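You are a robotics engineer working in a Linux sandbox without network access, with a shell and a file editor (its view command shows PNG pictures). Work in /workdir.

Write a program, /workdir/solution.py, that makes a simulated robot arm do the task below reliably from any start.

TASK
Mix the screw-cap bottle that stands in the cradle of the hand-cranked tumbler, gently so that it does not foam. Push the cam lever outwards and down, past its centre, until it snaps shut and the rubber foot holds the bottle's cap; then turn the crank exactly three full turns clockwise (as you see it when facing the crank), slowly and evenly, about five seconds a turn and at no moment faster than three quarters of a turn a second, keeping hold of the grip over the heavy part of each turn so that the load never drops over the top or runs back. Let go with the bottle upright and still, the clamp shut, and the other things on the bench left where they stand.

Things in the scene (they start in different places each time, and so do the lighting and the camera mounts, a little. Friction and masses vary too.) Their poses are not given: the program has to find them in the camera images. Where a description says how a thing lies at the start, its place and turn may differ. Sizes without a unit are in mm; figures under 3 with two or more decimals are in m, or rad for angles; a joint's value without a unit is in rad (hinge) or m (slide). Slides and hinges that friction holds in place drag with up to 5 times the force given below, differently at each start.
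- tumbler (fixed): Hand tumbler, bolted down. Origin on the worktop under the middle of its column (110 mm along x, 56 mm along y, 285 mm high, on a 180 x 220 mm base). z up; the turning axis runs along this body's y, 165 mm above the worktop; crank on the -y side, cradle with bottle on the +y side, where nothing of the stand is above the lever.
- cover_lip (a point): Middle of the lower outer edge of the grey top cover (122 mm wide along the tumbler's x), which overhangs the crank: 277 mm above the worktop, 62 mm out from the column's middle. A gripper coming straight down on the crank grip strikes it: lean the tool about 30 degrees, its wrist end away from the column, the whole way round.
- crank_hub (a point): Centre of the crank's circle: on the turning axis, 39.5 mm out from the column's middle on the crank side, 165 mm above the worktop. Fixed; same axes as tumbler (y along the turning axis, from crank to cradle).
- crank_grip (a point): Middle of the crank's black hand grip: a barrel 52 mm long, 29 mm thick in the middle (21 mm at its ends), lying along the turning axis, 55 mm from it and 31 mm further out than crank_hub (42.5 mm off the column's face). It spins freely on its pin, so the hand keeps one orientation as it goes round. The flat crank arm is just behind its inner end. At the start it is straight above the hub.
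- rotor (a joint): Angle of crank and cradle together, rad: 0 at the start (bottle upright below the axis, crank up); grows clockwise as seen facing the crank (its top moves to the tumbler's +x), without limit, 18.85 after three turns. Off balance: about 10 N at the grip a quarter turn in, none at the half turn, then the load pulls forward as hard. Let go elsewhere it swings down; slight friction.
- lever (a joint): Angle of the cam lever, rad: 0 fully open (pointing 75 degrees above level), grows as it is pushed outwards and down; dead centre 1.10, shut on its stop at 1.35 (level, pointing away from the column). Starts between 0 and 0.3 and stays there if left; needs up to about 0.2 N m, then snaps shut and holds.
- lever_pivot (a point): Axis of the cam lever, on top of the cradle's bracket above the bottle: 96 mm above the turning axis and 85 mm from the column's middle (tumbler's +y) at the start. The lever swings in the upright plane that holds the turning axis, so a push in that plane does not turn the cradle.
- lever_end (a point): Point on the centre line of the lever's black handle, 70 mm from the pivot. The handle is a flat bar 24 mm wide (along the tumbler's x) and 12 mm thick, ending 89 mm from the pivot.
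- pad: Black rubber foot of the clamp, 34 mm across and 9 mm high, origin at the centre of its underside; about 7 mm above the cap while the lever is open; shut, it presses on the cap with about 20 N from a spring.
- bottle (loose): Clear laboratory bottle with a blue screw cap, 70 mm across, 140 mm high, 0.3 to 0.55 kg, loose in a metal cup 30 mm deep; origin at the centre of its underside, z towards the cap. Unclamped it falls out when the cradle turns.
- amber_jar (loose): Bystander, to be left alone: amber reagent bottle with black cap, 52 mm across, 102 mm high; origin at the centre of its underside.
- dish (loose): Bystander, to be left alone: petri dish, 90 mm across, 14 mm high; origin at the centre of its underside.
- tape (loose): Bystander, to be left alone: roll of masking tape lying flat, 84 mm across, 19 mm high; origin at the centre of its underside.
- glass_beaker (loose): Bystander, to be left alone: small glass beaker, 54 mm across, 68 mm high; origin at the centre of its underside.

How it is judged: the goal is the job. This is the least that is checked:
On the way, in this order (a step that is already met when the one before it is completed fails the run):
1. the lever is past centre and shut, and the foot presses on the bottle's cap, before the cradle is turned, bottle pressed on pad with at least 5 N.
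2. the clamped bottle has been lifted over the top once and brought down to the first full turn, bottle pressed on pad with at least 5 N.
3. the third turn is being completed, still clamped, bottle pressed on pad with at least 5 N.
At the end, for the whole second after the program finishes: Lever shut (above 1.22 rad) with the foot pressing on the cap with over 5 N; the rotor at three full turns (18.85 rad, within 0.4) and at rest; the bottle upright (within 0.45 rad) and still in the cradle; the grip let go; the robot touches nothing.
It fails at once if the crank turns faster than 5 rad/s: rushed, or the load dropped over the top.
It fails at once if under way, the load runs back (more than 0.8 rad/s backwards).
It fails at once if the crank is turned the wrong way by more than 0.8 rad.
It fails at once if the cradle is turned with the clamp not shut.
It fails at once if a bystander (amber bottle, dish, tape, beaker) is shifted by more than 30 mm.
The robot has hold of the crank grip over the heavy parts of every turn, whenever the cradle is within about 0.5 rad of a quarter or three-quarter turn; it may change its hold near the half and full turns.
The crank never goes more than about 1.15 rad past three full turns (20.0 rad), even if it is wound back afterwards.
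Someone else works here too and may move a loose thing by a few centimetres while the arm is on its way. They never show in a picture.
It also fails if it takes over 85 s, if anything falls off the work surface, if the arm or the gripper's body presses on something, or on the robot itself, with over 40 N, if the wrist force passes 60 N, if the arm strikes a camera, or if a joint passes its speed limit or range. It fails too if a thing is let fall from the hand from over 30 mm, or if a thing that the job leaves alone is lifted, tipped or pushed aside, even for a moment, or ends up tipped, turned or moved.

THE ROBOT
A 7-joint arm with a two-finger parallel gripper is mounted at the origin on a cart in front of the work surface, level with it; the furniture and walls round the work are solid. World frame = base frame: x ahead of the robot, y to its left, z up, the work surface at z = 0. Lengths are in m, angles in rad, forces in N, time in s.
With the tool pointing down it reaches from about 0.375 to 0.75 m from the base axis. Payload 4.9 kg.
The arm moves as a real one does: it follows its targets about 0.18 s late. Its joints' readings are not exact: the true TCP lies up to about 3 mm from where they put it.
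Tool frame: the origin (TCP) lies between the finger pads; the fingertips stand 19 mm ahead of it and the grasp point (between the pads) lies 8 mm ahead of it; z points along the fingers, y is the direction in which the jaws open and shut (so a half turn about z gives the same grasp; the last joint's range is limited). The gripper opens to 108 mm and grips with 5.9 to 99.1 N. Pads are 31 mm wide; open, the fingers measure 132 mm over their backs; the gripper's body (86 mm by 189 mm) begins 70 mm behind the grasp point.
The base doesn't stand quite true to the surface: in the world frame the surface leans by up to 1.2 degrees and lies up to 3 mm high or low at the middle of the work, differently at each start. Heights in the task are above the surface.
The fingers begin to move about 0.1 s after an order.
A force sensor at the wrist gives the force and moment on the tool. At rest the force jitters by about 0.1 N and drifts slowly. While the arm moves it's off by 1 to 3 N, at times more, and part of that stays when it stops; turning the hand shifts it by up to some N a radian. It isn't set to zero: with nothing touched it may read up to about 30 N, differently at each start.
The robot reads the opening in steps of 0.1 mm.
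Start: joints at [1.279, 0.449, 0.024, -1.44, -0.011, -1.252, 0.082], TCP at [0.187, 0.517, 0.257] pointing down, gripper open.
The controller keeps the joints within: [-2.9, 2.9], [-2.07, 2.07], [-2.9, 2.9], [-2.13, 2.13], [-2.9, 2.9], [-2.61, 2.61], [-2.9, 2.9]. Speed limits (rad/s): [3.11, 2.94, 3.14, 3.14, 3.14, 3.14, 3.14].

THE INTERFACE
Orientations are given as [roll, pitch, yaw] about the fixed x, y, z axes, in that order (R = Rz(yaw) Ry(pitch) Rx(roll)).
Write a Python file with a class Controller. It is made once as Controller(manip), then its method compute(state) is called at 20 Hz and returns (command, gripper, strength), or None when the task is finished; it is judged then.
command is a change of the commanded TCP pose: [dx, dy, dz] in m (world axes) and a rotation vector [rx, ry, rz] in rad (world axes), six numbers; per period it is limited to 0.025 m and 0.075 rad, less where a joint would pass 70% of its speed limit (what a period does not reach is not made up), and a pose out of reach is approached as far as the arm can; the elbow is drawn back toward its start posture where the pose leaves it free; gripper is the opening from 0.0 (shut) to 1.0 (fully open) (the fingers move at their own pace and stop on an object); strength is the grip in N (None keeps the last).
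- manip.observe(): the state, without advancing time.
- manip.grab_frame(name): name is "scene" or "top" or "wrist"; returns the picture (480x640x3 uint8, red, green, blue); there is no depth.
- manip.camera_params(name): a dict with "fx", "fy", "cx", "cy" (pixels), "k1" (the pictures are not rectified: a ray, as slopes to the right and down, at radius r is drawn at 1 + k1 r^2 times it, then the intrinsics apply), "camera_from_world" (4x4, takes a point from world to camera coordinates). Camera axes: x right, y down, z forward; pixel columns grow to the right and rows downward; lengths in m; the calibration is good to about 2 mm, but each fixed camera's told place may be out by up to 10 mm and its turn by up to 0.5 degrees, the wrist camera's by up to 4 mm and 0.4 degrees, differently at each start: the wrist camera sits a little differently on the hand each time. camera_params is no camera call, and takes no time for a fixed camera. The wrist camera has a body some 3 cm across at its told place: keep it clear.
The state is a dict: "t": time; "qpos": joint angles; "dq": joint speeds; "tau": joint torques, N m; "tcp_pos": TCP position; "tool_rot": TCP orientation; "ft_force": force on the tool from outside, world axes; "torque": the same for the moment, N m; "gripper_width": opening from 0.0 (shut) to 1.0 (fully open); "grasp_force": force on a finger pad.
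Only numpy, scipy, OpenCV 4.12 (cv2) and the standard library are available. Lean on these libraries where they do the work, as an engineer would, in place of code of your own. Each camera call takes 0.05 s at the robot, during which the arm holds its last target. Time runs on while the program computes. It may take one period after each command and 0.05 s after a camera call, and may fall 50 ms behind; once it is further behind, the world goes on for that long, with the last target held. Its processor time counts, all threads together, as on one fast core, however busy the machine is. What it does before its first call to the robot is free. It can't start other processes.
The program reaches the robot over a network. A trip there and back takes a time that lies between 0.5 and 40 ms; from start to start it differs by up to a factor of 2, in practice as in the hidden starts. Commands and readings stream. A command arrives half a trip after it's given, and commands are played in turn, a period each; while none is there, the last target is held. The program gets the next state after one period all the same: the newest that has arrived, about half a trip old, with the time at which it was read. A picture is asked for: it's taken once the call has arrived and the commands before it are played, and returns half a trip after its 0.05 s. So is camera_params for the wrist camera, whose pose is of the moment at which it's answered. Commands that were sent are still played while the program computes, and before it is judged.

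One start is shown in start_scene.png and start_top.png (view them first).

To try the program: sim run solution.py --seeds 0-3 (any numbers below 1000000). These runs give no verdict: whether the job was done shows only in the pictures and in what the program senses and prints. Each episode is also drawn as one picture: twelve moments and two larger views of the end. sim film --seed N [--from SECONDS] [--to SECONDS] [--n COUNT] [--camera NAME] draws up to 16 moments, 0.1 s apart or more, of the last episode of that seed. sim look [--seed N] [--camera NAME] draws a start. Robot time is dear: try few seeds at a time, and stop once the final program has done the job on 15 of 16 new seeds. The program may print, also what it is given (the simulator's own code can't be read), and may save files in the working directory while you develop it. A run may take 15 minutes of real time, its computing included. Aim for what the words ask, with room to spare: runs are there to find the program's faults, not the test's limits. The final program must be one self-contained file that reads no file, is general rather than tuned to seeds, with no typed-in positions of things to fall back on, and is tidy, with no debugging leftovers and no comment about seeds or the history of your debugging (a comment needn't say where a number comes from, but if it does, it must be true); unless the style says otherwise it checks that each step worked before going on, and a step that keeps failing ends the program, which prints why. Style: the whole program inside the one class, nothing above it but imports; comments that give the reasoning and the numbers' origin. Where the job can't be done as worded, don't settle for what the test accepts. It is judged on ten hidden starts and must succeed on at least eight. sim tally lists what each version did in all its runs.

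View /workdir/start_scene.png

View /workdir/start_top.png

```bash
cd /workdir; ls -la; sim --help; sim run --help; sim look --help; sim film --help; nproc; python3 -c "import matplotlib; print('mpl')"
```

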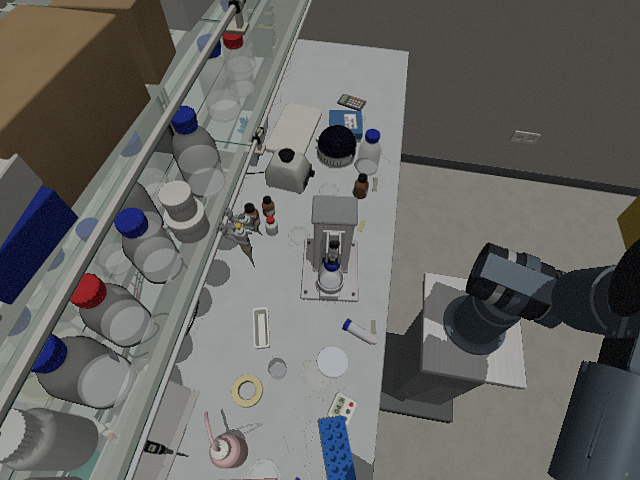

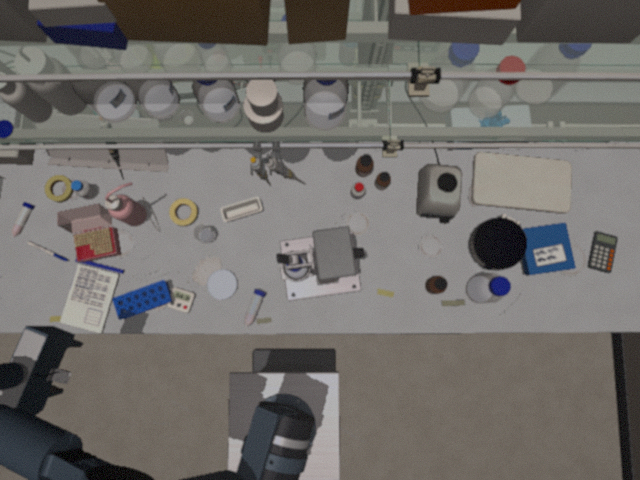

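```text
total 1024
drwxr-xr-x  3 agent agent   4096 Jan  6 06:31 .
drwxr-xr-x 23 root  root    4096 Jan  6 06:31 ..
drwxr-xr-x  2 agent agent   4096 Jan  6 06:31 pics
-rw-r--r--  1 agent agent 523535 Jan  1  1970 start_scene.png
-rw-r--r--  1 agent agent 510050 Jan  1  1970 start_top.png
usage: sim [-h] {run,look,film,tally} ...

positional arguments:
  {run,look,film,tally}

options:
  -h, --help            show this help message and exit
usage: sim run [-h] [--seeds SEEDS] [--film] program

positional arguments:
  program

options:
  -h, --help     show this help message and exit
  --seeds SEEDS
  --film
usage: sim look [-h] [--seed SEED] [--camera CAMERA]

options:
  -h, --help       show this help message and exit
  --seed SEED
  --camera CAMERA
usage: sim film [-h] [--seed SEED] [--from START] [--to STOP] [--n N]
                [--camera CAMERA]

options:
  -h, --help       show this help message and exit
  --seed SEED
  --from START
  --to STOP
  --n N
  --camera CAMERA
4
Traceback (most recent call last):
  File "<string>", line 1, in <module>
    import matplotlib; print('mpl')
    ^^^^^^^^^^^^^^^^^
ModuleNotFoundError: No module named 'matplotlib'
```

```bash
cd /workdir; for s in 0 1 2 3 4 5 6 7; do sim look --seed $s --camera top;  sim look --seed $s --camera scene; done; sim look --seed 0 --camera wrist; ls pics
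cat > probe.py <<'E'
import numpy as np, cv2
class Controller:
    def __init__(s,m): s.m=m
    def compute(s,st):
        np.set_printoptions(precision=4,suppress=True)
        print(st)
        for n in ('scene','top','wrist'):
            p=s.m.camera_params(n); print(n,p); print(np.linalg.inv(p['camera_from_world']))
        return None
E
sim run probe.py --seeds 0
```

```text
picture: /workdir/pics/look_1.png
picture: /workdir/pics/look_2.png
picture: /workdir/pics/look_3.png
picture: /workdir/pics/look_4.png
picture: /workdir/pics/look_5.png
picture: /workdir/pics/look_6.png
picture: /workdir/pics/look_7.png
picture: /workdir/pics/look_8.png
picture: /workdir/pics/look_9.png
picture: /workdir/pics/look_10.png
picture: /workdir/pics/look_11.png
picture: /workdir/pics/look_12.png
picture: /workdir/pics/look_13.png
picture: /workdir/pics/look_14.png
picture: /workdir/pics/look_15.png
picture: /workdir/pics/look_16.png
picture: /workdir/pics/look_17.png
look_1.png
look_10.png
look_11.png
look_12.png
look_13.png
look_14.png
look_15.png
look_16.png
look_17.png
look_2.png
look_3.png
look_4.png
look_5.png
look_6.png
look_7.png
look_8.png
look_9.png
seed 0: ran (1.31 s)
  peaks (forces smoothed over 0.04 s; joint_speed as a share of its limit): {'wrist_N': 0.02, 'joint_speed': 0.0}
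  printed:
    {'t': 0.0, 'qpos': array([ 1.2792,  0.4499,  0.0244, -1.4406, -0.0111, -1.2524,  0.0816]), 'dq': array([-0.0034, -0.0014, -0.0028, -0.0006,  0.0014,  0.0056,  0.0003]), 'tau': array([ -0.0755, -40.3945,  -2.1823,  14.7441,  -0.866 ,  -0.0369,
             0.0053]), 'tcp_pos': array([0.1873, 0.5169, 0.257 ]), 'tool_rot': array([-3.1416,  0.0011,  1.223 ]), 'ft_force': array([ 2.1545,  4.1381, -6.9311]), 'torque': array([ 0.0993, -0.1293, -0.0486]), 'grasp_force': 0.0, 'gripper_width': 0.9997953869047619}
    scene {'fx': 369.8702238443521, 'fy': 369.8702238443521, 'cx': 314.43153001623375, 'cy': 235.87063459217492, 'k1': -0.037513326443090494, 'camera_from_world': array([[-0.9916, -0.1291, -0.0103,  0.4732],
           [-0.1058,  0.8534, -0.5104,  0.2326],
           [ 0.0747, -0.505 , -0.8599,  1.1245],
           [ 0.    ,  0.    ,  0.    ,  1.    ]])}
    [[-0.9916 -0.1058  0.0747  0.4098]
     [-0.1291  0.8534 -0.505   0.4305]
     [-0.0103 -0.5104 -0.8599  1.0906]
     [ 0.      0.      0.      1.    ]]
    top {'fx': 502.0224967441582, 'fy': 502.0224967441582, 'cx': 313.64312868097795, 'cy': 237.0048924645061, 'k1': -0.029539611158939466, 'camera_from_world': array([[-0.0002, -1.    , -0.0094, -0.0603],
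           [-0.9905,  0.0015, -0.1378,  0.5478],
           [ 0.1378,  0.0092, -0.9904,  1.4459],
           [ 0.    ,  0.    ,  0.    ,  1.    ]])}
    [[-0.0002 -0.9905  0.1378  0.3433]
     [-1.      0.0015  0.0092 -0.0745]
     [-0.0094 -0.1378 -0.9904  1.507 ]
     [ 0.      0.      0.      1.    ]]
    wrist {'fx': 378.55357257610314, 'fy': 378.55357257610314, 'cx': 317.5835083002145, 'cy': 239.97237458306162, 'k1': -0.058253045192500144, 'camera_from_world': array([[ 0.9402, -0.3407,  0.0007,  0.0192],
           [-0.3321, -0.916 ,  0.2252,  0.5067],
           [-0.0761, -0.212 , -0.9743,  0.5547],
           [ 0.    ,  0.    ,  0.    ,  1.    ]])}
    [[ 0.9402 -0.3321 -0.0761  0.1924]
     [-0.3407 -0.916  -0.212   0.5882]
     [ 0.0007  0.2252 -0.9743  0.4264]
     [ 0.      0.      0.      1.    ]]
1 run
```

```bash
cd /workdir; python3 -c "
import cv2,numpy as np
I=[cv2.imread(f'pics/look_{i}.png') for i in range(1,18)]
print(I[0].shape)
t=[cv2.resize(I[2*i][130:360,170:470],None,fx=1.6,fy=1.6,interpolation=cv2.INTER_CUBIC) for i in range(8)]
cv2.imwrite('a.png',np.vstack([np.hstack(t[:4]),np.hstack(t[4:])]))
t=[cv2.resize(I[2*i+1][130:380,220:440],None,fx=2,fy=2,interpolation=cv2.INTER_CUBIC) for i in range(8)]
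cv2.imwrite('b.png',np.vstack([np.hstack(t[:4]),np.hstack(t[4:])]))
"
```

View /workdir/a.png

View /workdir/b.png

View /workdir/pics/look_17.png

```text
(480, 640, 3)
```

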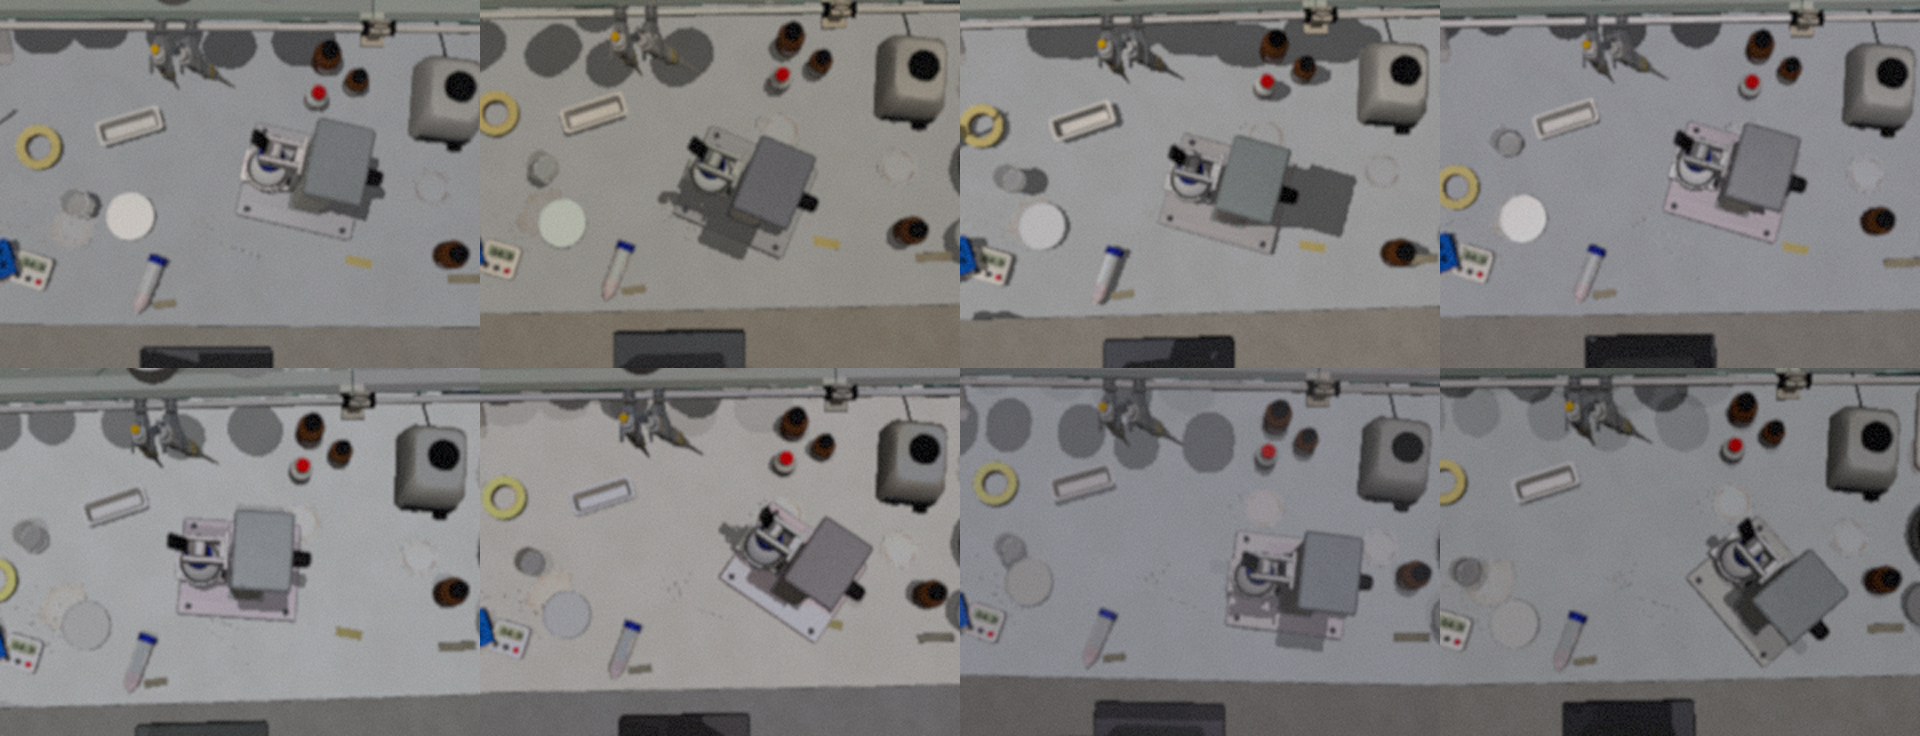

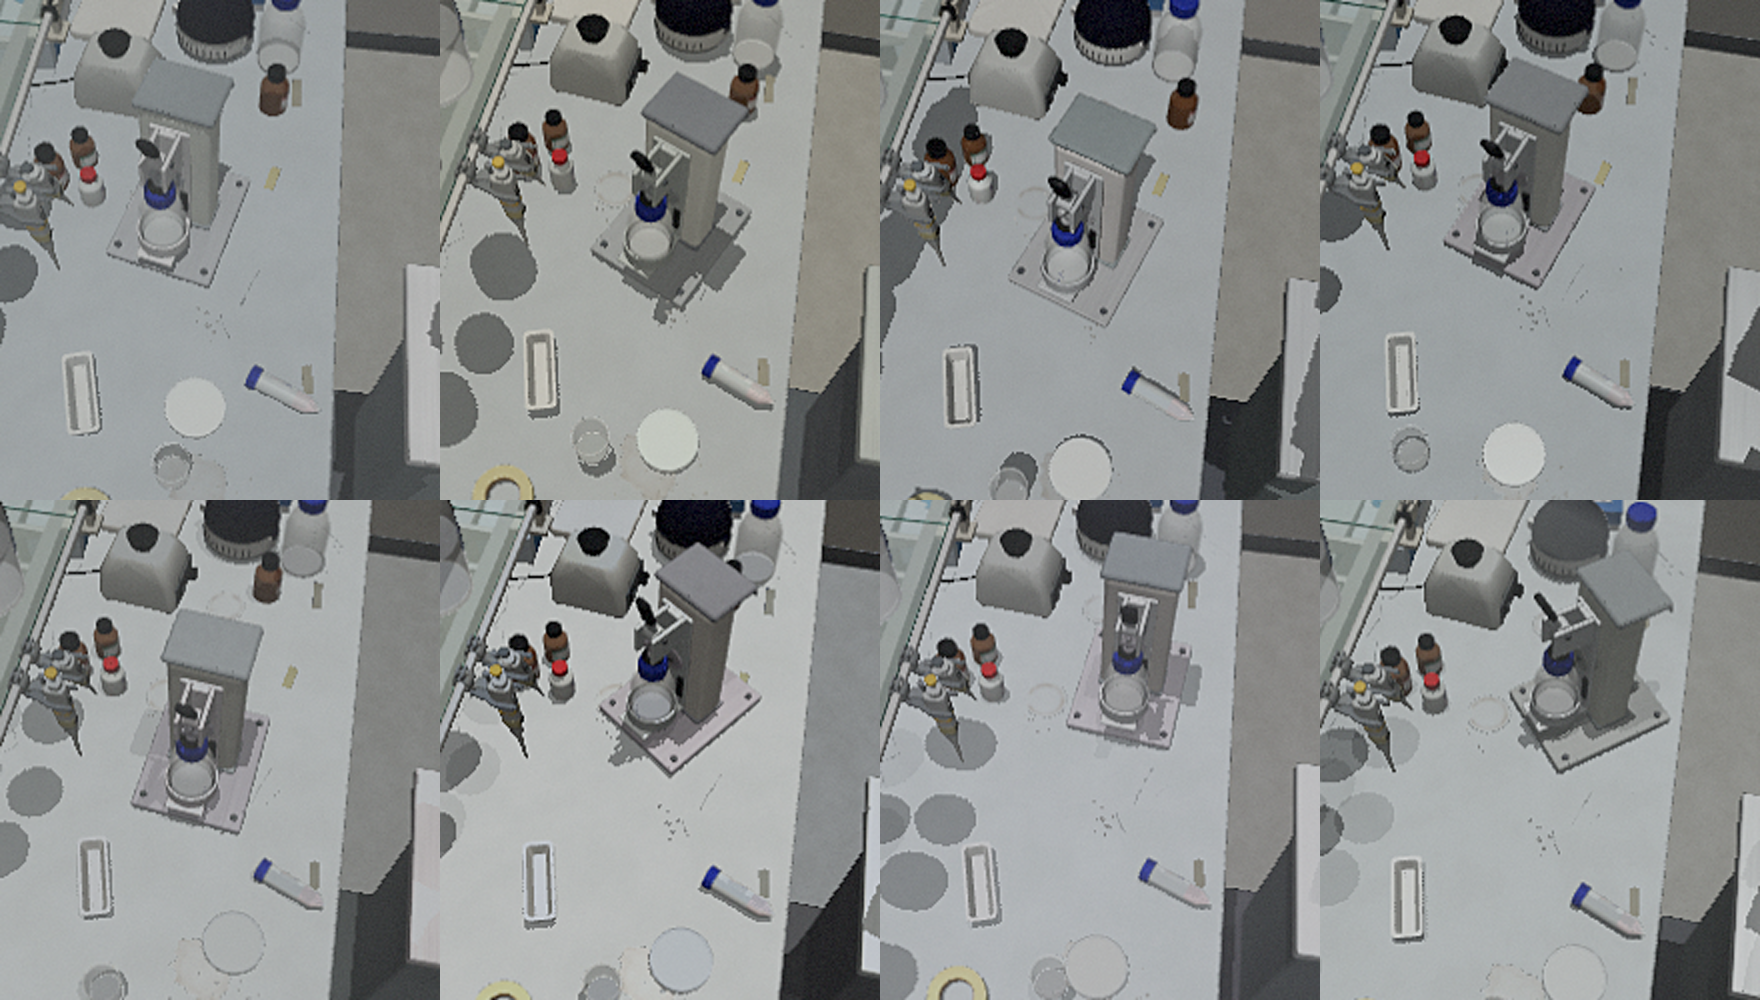

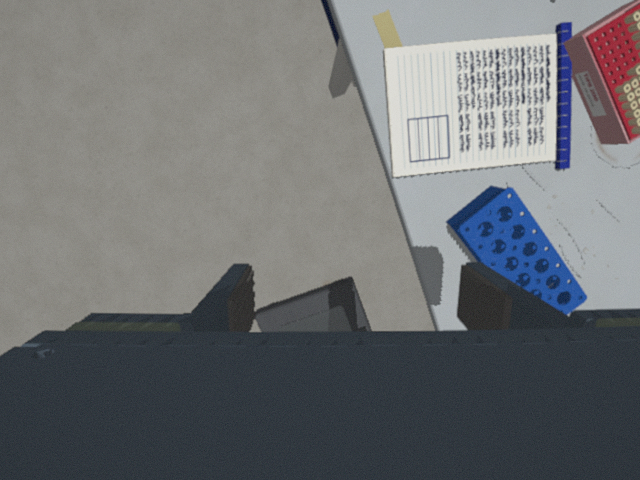

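```bash
cd /workdir; mkdir -p data; cat > probe.py <<'E'
import numpy as np, cv2, pickle, time, os
from scipy.spatial.transform import Rotation as Ro
class Controller:
    def __init__(s,m): s.m=m; s.g=s.run(); s.log=[]; s.views=[]
    def compute(s,st):
        s.st=st; s.log.append(st)
        return next(s.g,None)
    def snap(s,n):
        s.views.append((n,s.m.grab_frame(n),s.m.camera_params(n),s.m.observe()))
    def move(s,p,R,T):
        p0,R0=s.p,s.R; rv=(R*R0.inv()).as_rotvec(); N=int(T*20)
        for i in range(1,N+1):
            u=i/N; u=u*u*(3-2*u)
            pn=p0+(np.array(p)-p0)*u; Rn=Ro.from_rotvec(rv*u)*R0
            c=np.r_[pn-s.p,(Rn*s.R.inv()).as_rotvec()]; s.p,s.R=pn,Rn
            yield c,1.0,None
    def wait(s,T):
        for i in range(int(T*20)): yield np.zeros(6),1.0,None
    def run(s):
        s.p=s.st['tcp_pos'].copy(); s.R=Ro.from_euler('xyz',s.st['tool_rot'])
        s.snap('top'); s.snap('scene'); s.snap('wrist')
        D=lambda y,t=0: Ro.from_euler('xyz',[np.pi,t,y])
        yield from s.move([0.3,0.35,0.43],D(0.6),1.5)
        for p,R,T in (([0.42,0.05,0.43],D(-0.2),1.5),([0.45,-0.05,0.43],D(-1.7),2),([0.45,-0.25,0.40],D(-1.7,0.4),1.5)):
            yield from s.move(p,R,T); yield from s.wait(0.6); s.snap('wrist'); print(s.st['tcp_pos']-s.p,s.st['qpos'])
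        pickle.dump((s.views,s.log),open('data/p%d.pkl'%len(os.listdir('data')),'wb'))
E
sim run probe.py --seeds 0; sim run probe.py --seeds 7; python3 -c "
import pickle,cv2,numpy as np
rows=[]
for k in (0,1):
  v,l=pickle.load(open(f'data/p{k}.pkl','rb'))
  rows.append(np.hstack([x[1][...,::-1] for x in v[3:]]))
cv2.imwrite('a.png',np.vstack(rows))"
```

View /workdir/a.png

```text
seed 0: ran (10.47 s, 0.49 s of it while the program computed)
  peaks (forces smoothed over 0.04 s; joint_speed as a share of its limit): {'wrist_N': 1.13, 'joint_speed': 0.29}
  printed:
    [8.57383605e-05 5.87473396e-04 5.70922497e-04] [ 0.46360801  0.18955952 -0.30995961 -1.34487752  0.05747546 -1.61464594
      0.36068383]
    [-9.30663392e-05  2.67600033e-04  5.31675222e-04] [ 0.1881689   0.25340971 -0.28472013 -1.26701689  0.06961485 -1.63141121
      1.61613563]
    [0.00024309 0.00064014 0.00072082] [-0.63968938  0.47715568 -0.02629765 -1.02748621  0.36567584 -1.83193126
      1.09520919]
seed 0 drawn, picture: /workdir/pics/film_2_0.png
1 run
seed 7: ran (9.99 s)
  peaks (forces smoothed over 0.04 s; joint_speed as a share of its limit): {'wrist_N': 1.13, 'joint_speed': 0.29}
  printed:
    [5.08495234e-05 4.20904401e-04 1.55280210e-04] [ 0.46295032  0.19006004 -0.31000866 -1.3454232   0.05786424 -1.61445449
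      0.36001267]
    [-1.51459318e-04  1.20635256e-04  9.39175843e-05] [ 0.1873349   0.25335738 -0.2848268  -1.26817386  0.07051689 -1.63038319
      1.61515081]
    [0.00016558 0.00048786 0.00029121] [-0.64045623  0.47762315 -0.02613822 -1.02814799  0.36613602 -1.8315611
      1.09442913]
seed 7 drawn, picture: /workdir/pics/film_3_7.png
1 run
```

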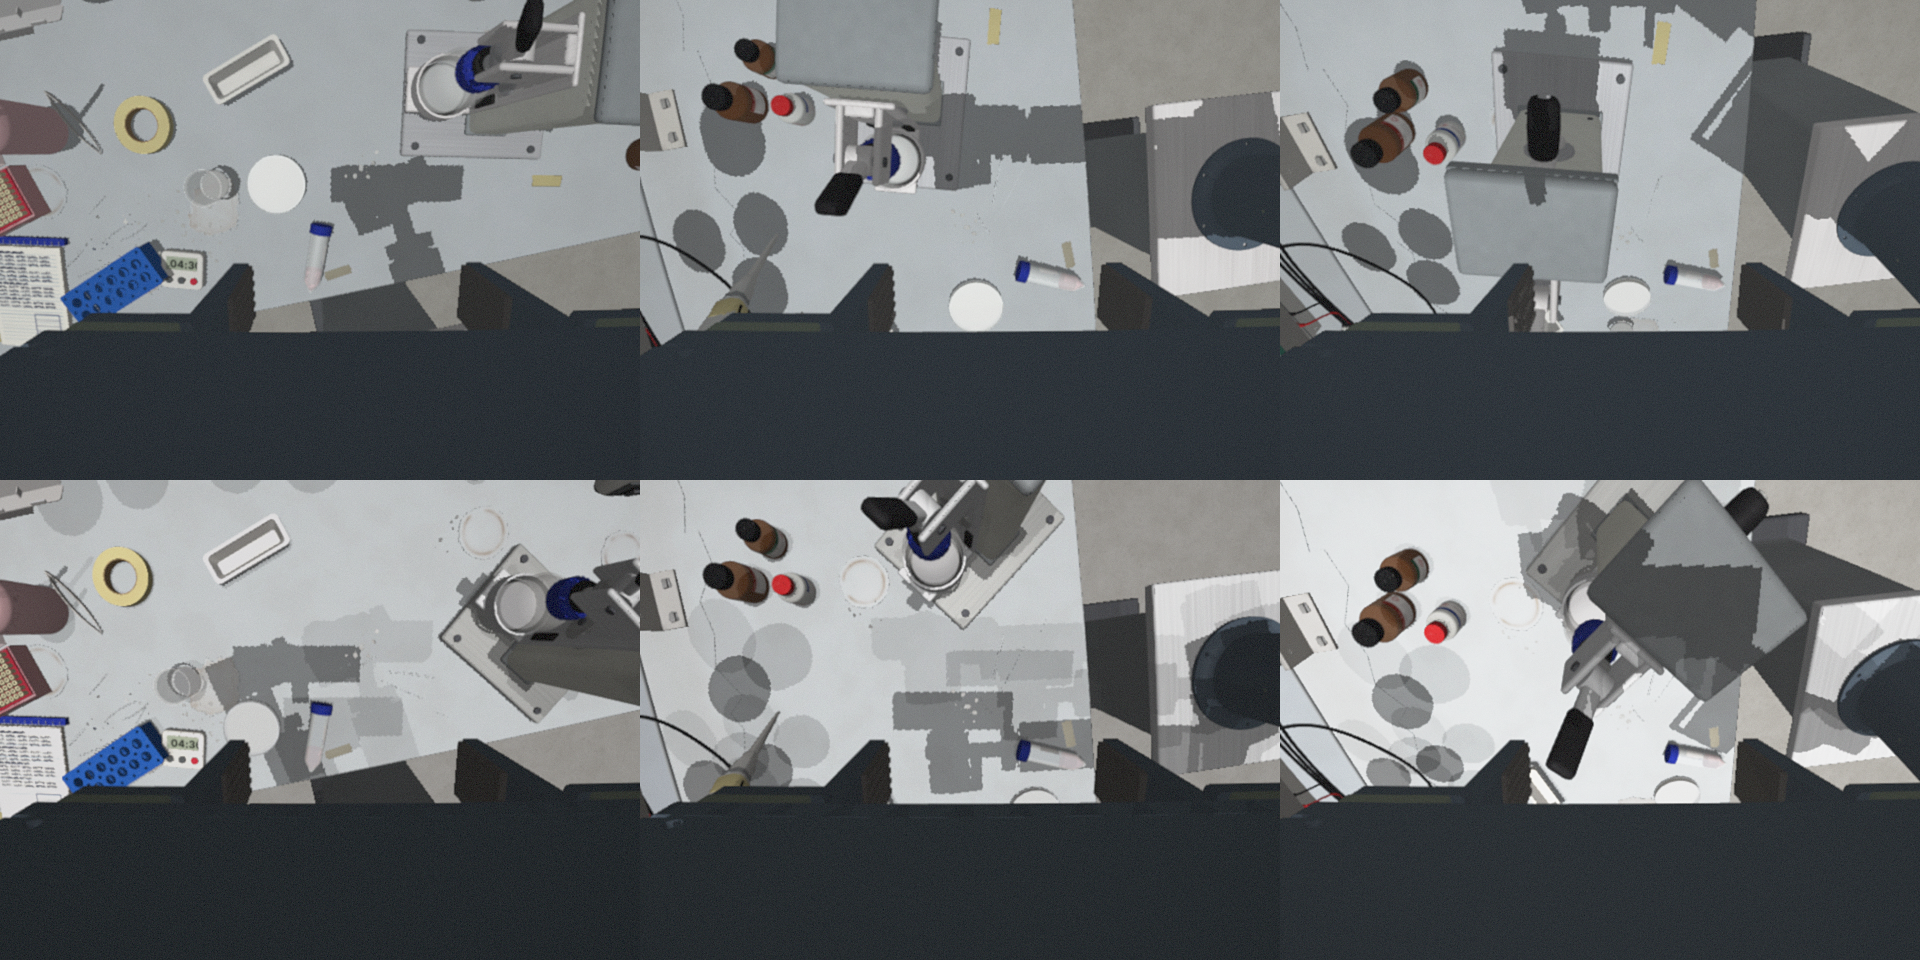

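```bash
cd /workdir; cat > kin.py <<'E'
import pickle,numpy as np
from scipy.spatial.transform import Rotation as Ro
from scipy.optimize import least_squares
np.set_printoptions(precision=4,suppress=True)
v,l=pickle.load(open('data/p0.pkl','rb'))
import itertools
def fk(q,d,sg):
    R=np.eye(3);p=np.zeros(3);P=[]
    for i in range(7):
        if i%2: p=p+R[:,2]*d[i//2]; P.append(p)
        R=R@Ro.from_euler('zy'[i%2],q[i]*sg[i]).as_matrix()
    return p+R[:,2]*d[3],R,P
L=l[::6]
for s4,s6 in itertools.product((1,-1),(1,-1)):
    sg=[1,1,1,s4,1,s6,1]
    r=least_squares(lambda d:np.concatenate([fk(s['qpos'],d,sg)[0]-s['tcp_pos'] for s in L]),[.3,.4,.4,.3])
    print(sg,r.x,np.abs(r.fun).max(), [(Ro.from_matrix(fk(s['qpos'],r.x,sg)[1]).inv()*Ro.from_euler('xyz',s['tool_rot'])).as_rotvec() for s in L[::12]])
for k in (0,1):
  v,l=pickle.load(open(f'data/p{k}.pkl','rb'))
  for n,im,c,s in v[2:]:
    T=np.eye(4);T[:3,:3]=Ro.from_euler('xyz',s['tool_rot']).as_matrix();T[:3,3]=s['tcp_pos']
    X=np.linalg.inv(T)@np.linalg.inv(c['camera_from_world']); print(X[:3,3],X[:3,2],s['ft_force'],s['t'])
E
python3 kin.py; python3 -c "
import pickle,cv2,numpy as np
v,l=pickle.load(open(f'data/p0.pkl','rb'))
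f=lambda i,x,y:cv2.resize(v[i][1][y:y+320,x:x+260,::-1],None,fx=2.5,fy=2.5,interpolation=cv2.INTER_CUBIC)
cv2.imwrite('a.png',np.hstack([f(3,380,0),f(4,100,0),f(5,130,0)]))"
```

View /workdir/a.png

```text
[1, 1, 1, 1, 1, 1, 1] [-0.0041  0.4997 -0.3165 -0.1081] 0.16105699635624193 [array([-1.3609,  0.0768,  2.8305]), array([-0.4704,  0.3654,  3.0846]), array([0.5074, 1.0458, 2.9186])]
[1, 1, 1, 1, 1, -1, 1] [-0.1044  0.7923 -0.344  -0.0931] 0.11956401907662301 [array([ 3.0849, -0.2417,  0.4053]), array([-2.7651,  1.035 , -0.6797]), array([-0.8584,  2.2497, -1.0339])]
[1, 1, 1, -1, 1, 1, 1] [0.0881 0.3057 0.3823 0.0225] 0.07280101297374714 [array([-2.9737,  0.2433, -0.9835]), array([-2.9366,  1.1076,  0.1377]), array([ 0.9998, -2.9505, -0.4057])]
[1, 1, 1, -1, 1, -1, 1] [0.2579 0.352  0.3735 0.1939] 0.05013694984602288 [array([-0.    , -0.    , -3.1416]), array([0.    , 0.    , 3.1416]), array([-0.    , -0.    ,  3.1416])]
[ 0.0686 -0.0196 -0.1695] [-0.2242  0.0007  0.9746] [ 2.1657  4.1936 -6.9197] 0.175
[ 0.0686 -0.0196 -0.1695] [-0.2241  0.0007  0.9746] [ 2.4607  3.7288 -7.0125] 3.8417
[ 0.0686 -0.0196 -0.1695] [-0.2241  0.0008  0.9746] [ 2.002   3.2434 -7.0166] 6.5167
[ 0.0686 -0.0196 -0.1695] [-0.2242  0.0007  0.9746] [ 2.0064  3.213  -7.1484] 8.6833
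[ 0.0686 -0.0196 -0.1695] [-0.2241  0.0007  0.9746] [ 1.1226 -3.9092  0.4424] 0.175
[ 0.0686 -0.0196 -0.1695] [-0.2241  0.0008  0.9746] [ 0.9337 -4.2172  0.4072] 3.85
[ 0.0686 -0.0196 -0.1695] [-0.2241  0.0007  0.9746] [ 0.7282 -4.0421  0.502 ] 6.5167
[ 0.0686 -0.0196 -0.1695] [-0.2241  0.0008  0.9746] [ 0.8181 -4.2464  0.2687] 8.6917
```

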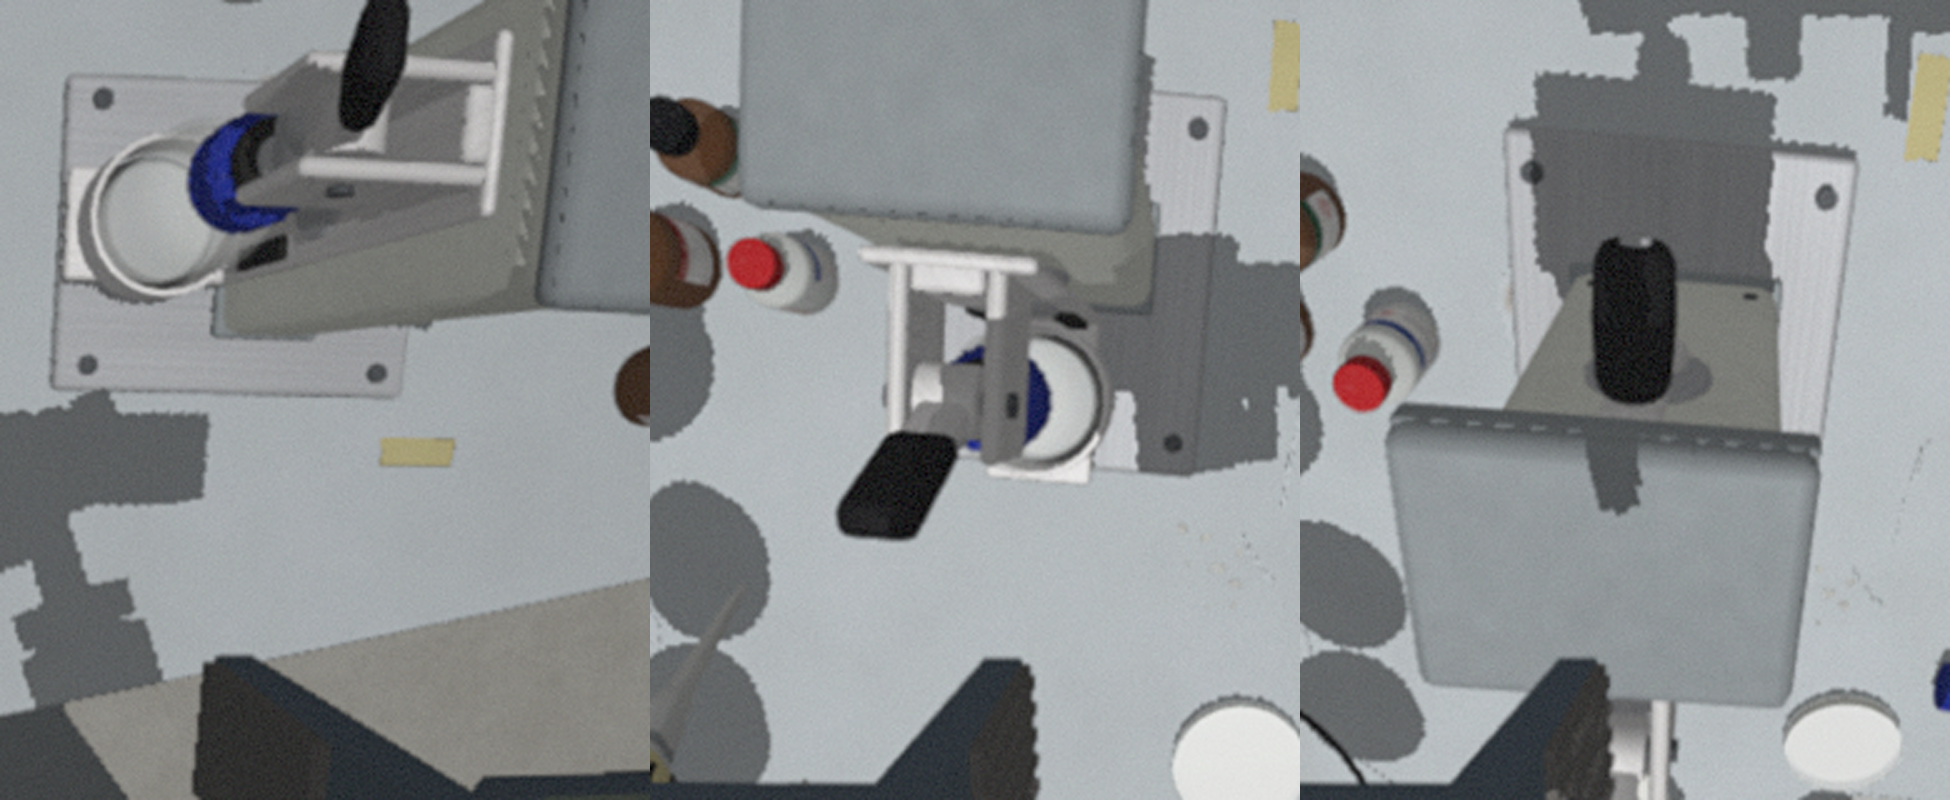

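```bash
cd /workdir; cat > tri.py <<'E'
import pickle,numpy as np,cv2
from scipy.spatial.transform import Rotation as Ro
from scipy.optimize import least_squares
np.set_printoptions(precision=4,suppress=True)
v,l=pickle.load(open('data/p0.pkl','rb'))
def ray(c,u):
    K=np.array([[c['fx'],0,c['cx']],[0,c['fy'],c['cy']],[0,0,1]])
    n=cv2.undistortPoints(np.array([[u]],float),K,np.array([c['k1'],0,0,0]))[0,0]
    T=np.linalg.inv(c['camera_from_world']); d=T[:3,:3]@np.r_[n,1]; return T[:3,3],d/np.linalg.norm(d)
def px(p):
    i=int(p[0]//650); return i+3,((p[0]-650*i+.5)/2.5-.5+(380,100,130)[i],(p[1]+.5)/2.5-.5)
def tri(*ps,z=None):
    rs=[ray(v[i][2],u) for i,u in map(px,ps)]
    if z is not None: o,d=rs[0]; return o+d*(z-o[2])/d[2]
    A=sum(np.eye(3)-np.outer(d,d) for o,d in rs); b=sum((np.eye(3)-np.outer(d,d))@o for o,d in rs)
    return np.linalg.solve(A,b)
F=dict(B=tri((88,364),(1173,443)),C=tri((376,373),(1198,128),(1826,197)),A=tri((103,98),z=.012),D=tri((1532,172),z=.012),
 c1=tri((543,303),(1130,230),(1790,706)),c2=tri((742,203),(1425,683)),c3=tri((1388,432),z=.293),c4=tri((1820,462),z=.293),
 b1=tri((52,388),(1192,476)),b2=tri((400,397),(1226,97),(1858,152)),b3=tri((68,75),z=.01),b4=tri((1505,122),z=.01),
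 g1=tri((1636,243),z=.22),g2=tri((1634,395),z=.22),piv=tri((340,190),(1012,405)),lip1=tri((1400,403),z=.277),lip2=tri((1820,436),z=.277),
 br=tri((487,212),(1035,266)),br2=tri((505,33),(862,253)))
y=F['B']-F['C']; yaw=np.arctan2(y[1],y[0])-np.pi/2; R=Ro.from_euler('z',yaw).as_matrix()
o=(F['lip1']+F['lip2'])/2+R@[0,.062,-.277]; print(o,np.degrees(yaw))
for k in F: print(k,(F[k]-o)@R*1000)
L=l[::4]
def fk(q,d):
    sg=[1,1,1,-1,1,-1,1];R=np.eye(3);p=np.zeros(3)
    off=[[0,0,0],[d[0],0,d[1]],[0,0,0],[d[2],0,d[3]],[0,0,0],[d[4],0,d[5]],[d[6],0,d[7]]]
    for i in range(7):
        p=p+R@off[i]; R=R@Ro.from_euler('zy'[i%2],q[i]*sg[i]).as_matrix()
    return p
r=least_squares(lambda d:np.concatenate([fk(s['qpos'],d)-s['tcp_pos'] for s in L]),[0,.3,0,.4,0,.4,0,.3]);print(r.x,np.abs(r.fun).max())
E
python3 tri.py
```

View /workdir/pics/film_2_0.png

```text
[ 0.5268 -0.2087  0.    ] -12.157365859514899
B [-75.1311 107.6123  28.4944]
C [-75.1311 -72.5358  18.9913]
A [ 75.5632 103.4448  12.    ]
D [ 77.2457 -71.5254  12.    ]
c1 [-60.1891  27.9854 295.7708]
c2 [ 59.8645  28.4125 295.5771]
c3 [ 59.5658 -60.9879 293.    ]
c4 [-60.4747 -61.3589 293.    ]
b1 [-88.7772 126.8782  22.2213]
b2 [-89.4138 -93.7936  10.7962]
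b3 [ 88.137 124.056  10.   ]
b4 [ 90.1751 -94.2926  10.    ]
g1 [ -0.4442 -97.0505 220.    ]
g2 [ -0.0579 -44.6206 220.    ]
piv [-21.8327  84.5371 266.2365]
lip1 [ 61.1525 -62.3652 277.    ]
lip2 [-61.1525 -61.6348 277.    ]
br [-29.1044  38.8937 277.6711]
br2 [ 27.4419  38.9037 277.3093]
[-0.16    0.1337 -0.0593  0.4957 -0.0597  0.404  -0.1465  0.2799] 0.04109261200660405
```

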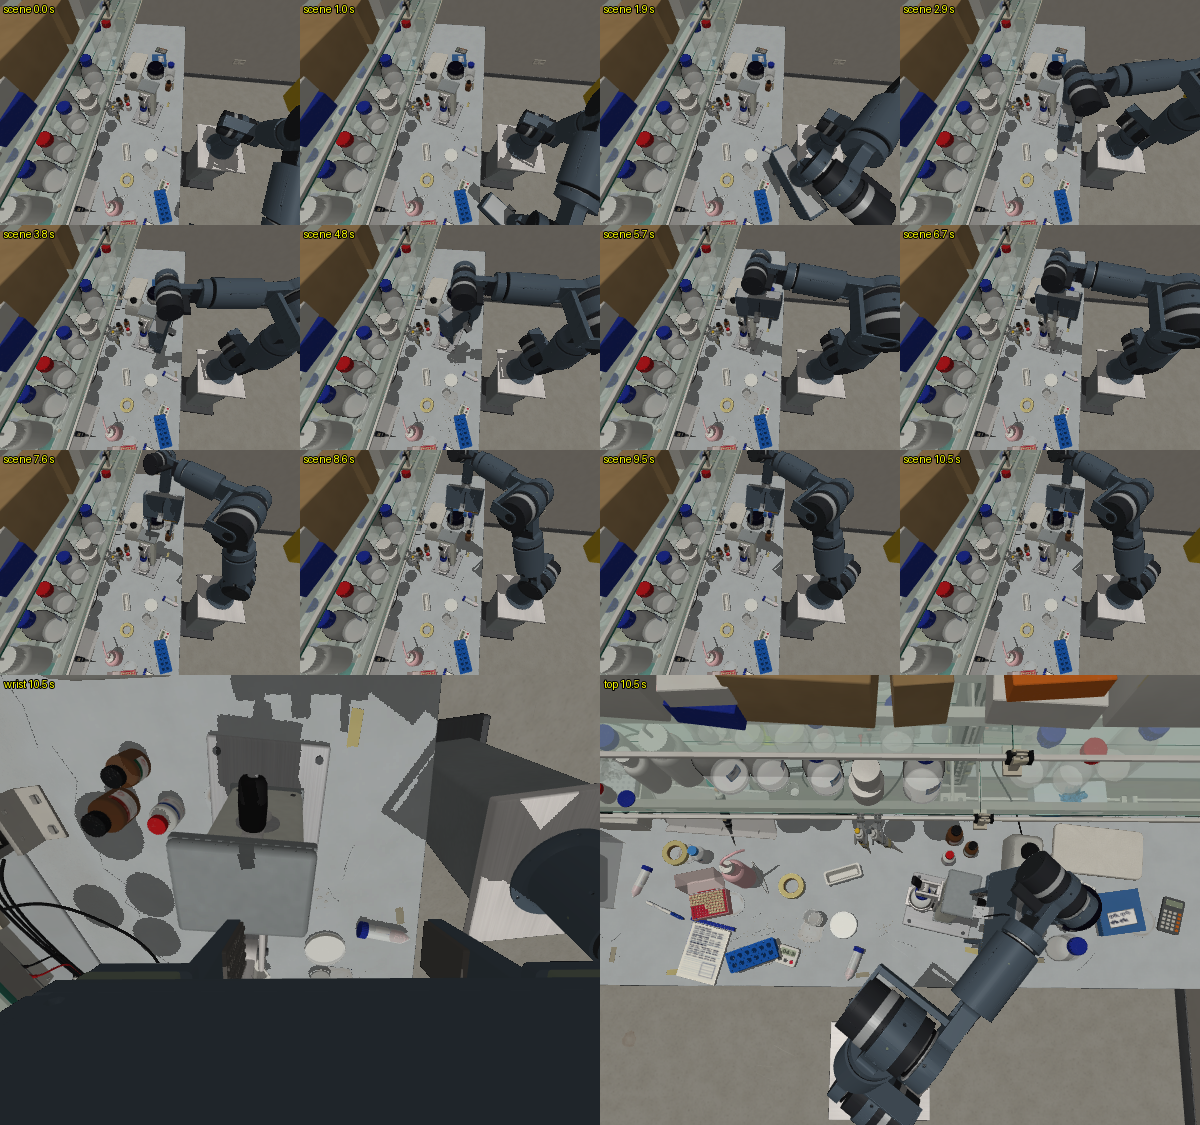

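```bash
cd /workdir; mkdir -p fixed; cat > probe2.py <<'E'
import pickle, os
class Controller:
    def __init__(s,m): s.m=m
    def compute(s,st):
        pickle.dump([(n,s.m.grab_frame(n),s.m.camera_params(n)) for n in ('top','scene')],open('fixed/f%d.pkl'%len(os.listdir('fixed')),'wb'))
E
for s in $(seq 0 19); do sim run probe2.py --seeds $s | head -1; done; python3 -c "
import pickle,cv2,numpy as np
v=pickle.load(open(f'fixed/f0.pkl','rb'))
cv2.imwrite('a.png',cv2.resize(np.hstack([v[0][1][40:340,200:560,::-1],v[1][1][:300,130:420,::-1]]),None,fx=3,fy=3,interpolation=cv2.INTER_CUBIC))"
```

View /workdir/a.png

```text
seed 0: ran (1.42 s)
seed 1: ran (1.42 s)
seed 2: ran (1.41 s)
seed 3: ran (1.41 s)
seed 4: ran (1.42 s)
seed 5: ran (1.42 s)
seed 6: ran (1.49 s, 0.07 s of it while the program computed)
seed 7: ran (1.42 s)
seed 8: ran (1.42 s)
seed 9: ran (1.41 s)
seed 10: ran (1.42 s)
seed 11: ran (1.41 s)
seed 12: ran (1.42 s)
seed 13: ran (1.7 s, 0.28 s of it while the program computed)
seed 14: ran (1.42 s)
seed 15: ran (1.42 s)
seed 16: ran (1.42 s)
seed 17: ran (1.42 s)
seed 18: ran (1.41 s)
seed 19: ran (1.42 s)
```

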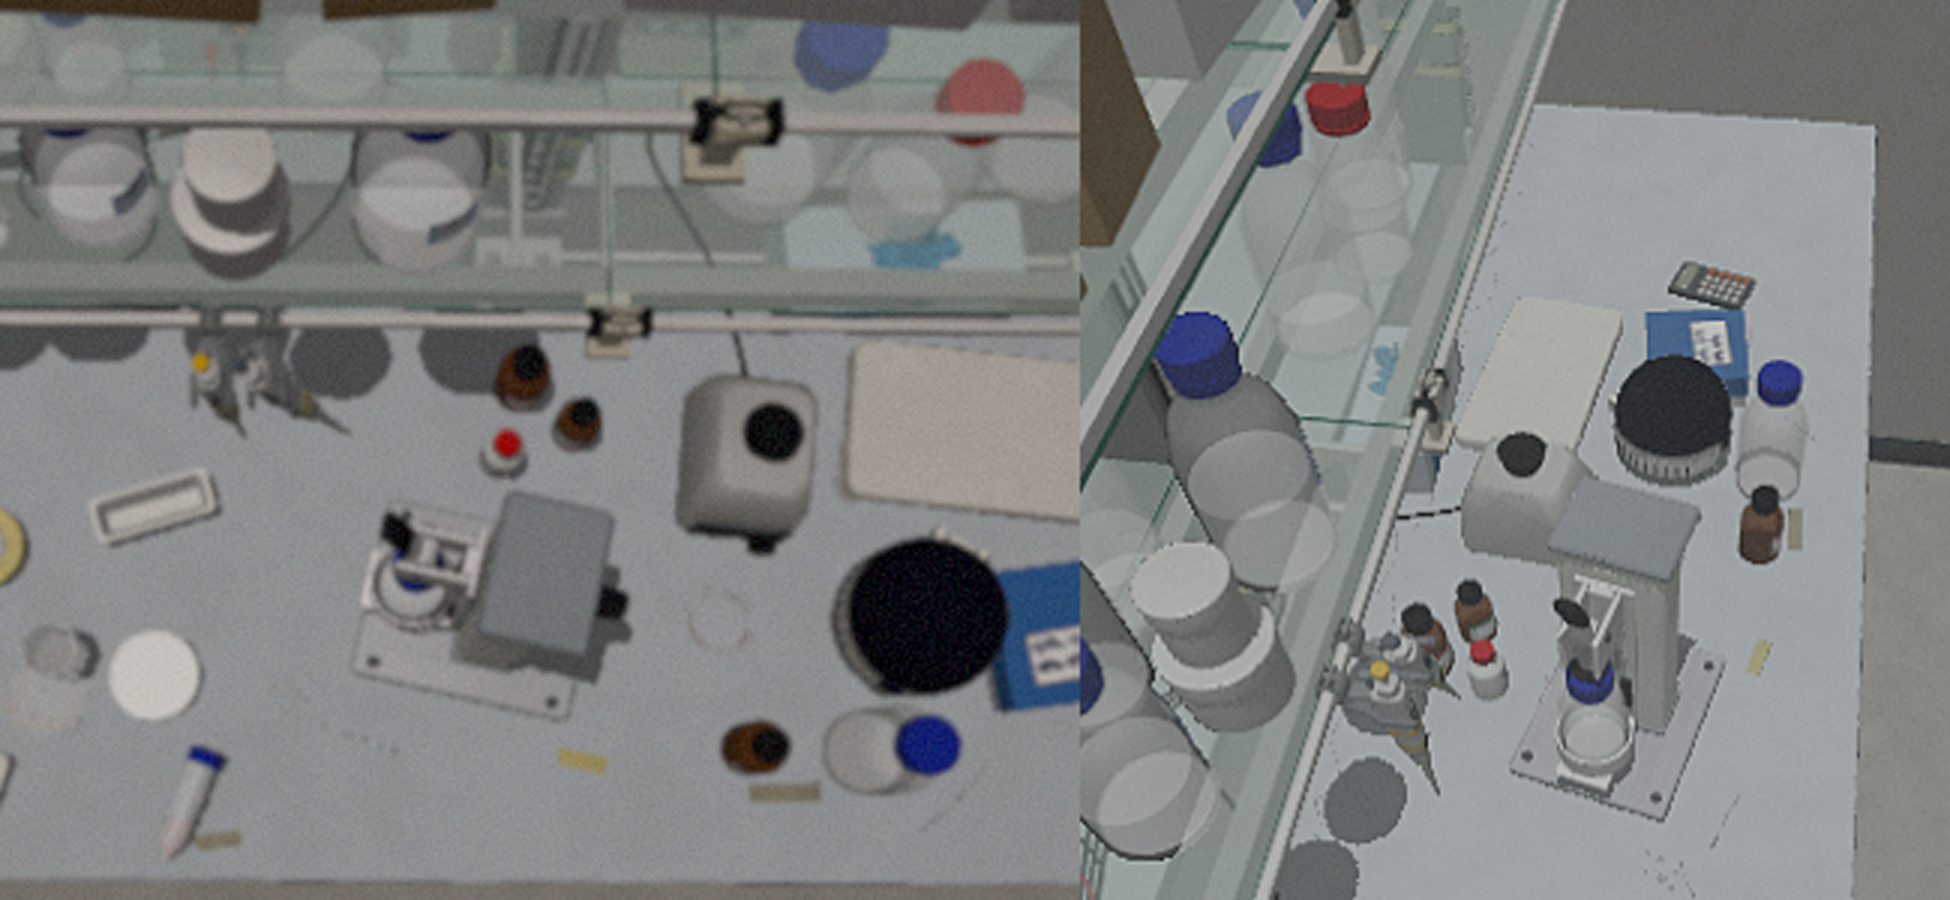

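```bash
cd /workdir; cat > tri2.py <<'E'
exec(open('tri.py').read().split('def px')[0])
f=pickle.load(open('fixed/f0.pkl','rb'))
def tri(a,b):
    rs=[ray(f[0][2],(a[0]/3+200-.33,a[1]/3+40-.33)),ray(f[1][2],((b[0]-1080)/3+130-.33,b[1]/3-.33))]
    A=sum(np.eye(3)-np.outer(d,d) for o,d in rs); b=sum((np.eye(3)-np.outer(d,d))@o for o,d in rs)
    return np.linalg.solve(A,b)
for k,a,b in [('clamp',(620,322),(1432,392)),('clampbase',(608,350),(1440,440)),('upclamp',(738,120),(1343,8)),('yellow',(201,362),(1380,670)),('tip1',(245,435),(1438,795)),('tip2',(350,432),(1460,697)),('vortex',(773,431),(1522,452)),('bluecap',(928,745),(1779,378)),('centr',(928,615),(1673,400)),('cap',(420,572),(1590,682)),('lever',(396,522),(1564,606)),('cov',(577,660),(1668,575))]: print(k,tri(a,b))
L=l[::4]
def fk(q,d,full=False):
    sg=[1,1,1,-1,1,-1,1];R=np.eye(3);p=np.zeros(3)
    off=[[0,0,0],[0,d[0],d[1]],[0,0,0],[d[2],d[3],d[4]],[d[5],0,0],[0,d[6],d[7]],[d[8],d[9],d[10]]]
    for i in range(7):
        p=p+R@off[i]; R=R@Ro.from_euler('zy'[i%2],q[i]*sg[i]).as_matrix()
    return p
r=least_squares(lambda d:np.concatenate([fk(s['qpos'],d)-s['tcp_pos'] for s in L]),[0,.3,0,0,.4,0,0,.4,0,0,.3]);print(r.x,np.abs(r.fun).max())
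E
python3 tri2.py
```

```text
clamp [ 0.6966 -0.2763  0.3993]
clampbase [ 0.6964 -0.2771  0.3383]
upclamp [ 0.7055 -0.2865  0.7213]
yellow [0.6549 0.0378 0.4389]
tip1 [0.6554 0.0226 0.2107]
tip2 [ 0.6532 -0.07    0.2274]
vortex [ 0.6776 -0.4652  0.1307]
bluecap [ 0.3855 -0.5795  0.1708]
centr [ 0.5128 -0.6194  0.0835]
cap [ 0.5411 -0.1317  0.1762]
lever [ 0.5545 -0.1063  0.3351]
cov [ 0.4715 -0.2709  0.1744]
[ 0.0833  0.293  -0.     -0.0726  0.4601 -0.      0.0083  0.3649 -0.
 -0.0587  0.335 ] 1.345104028160904e-10
```

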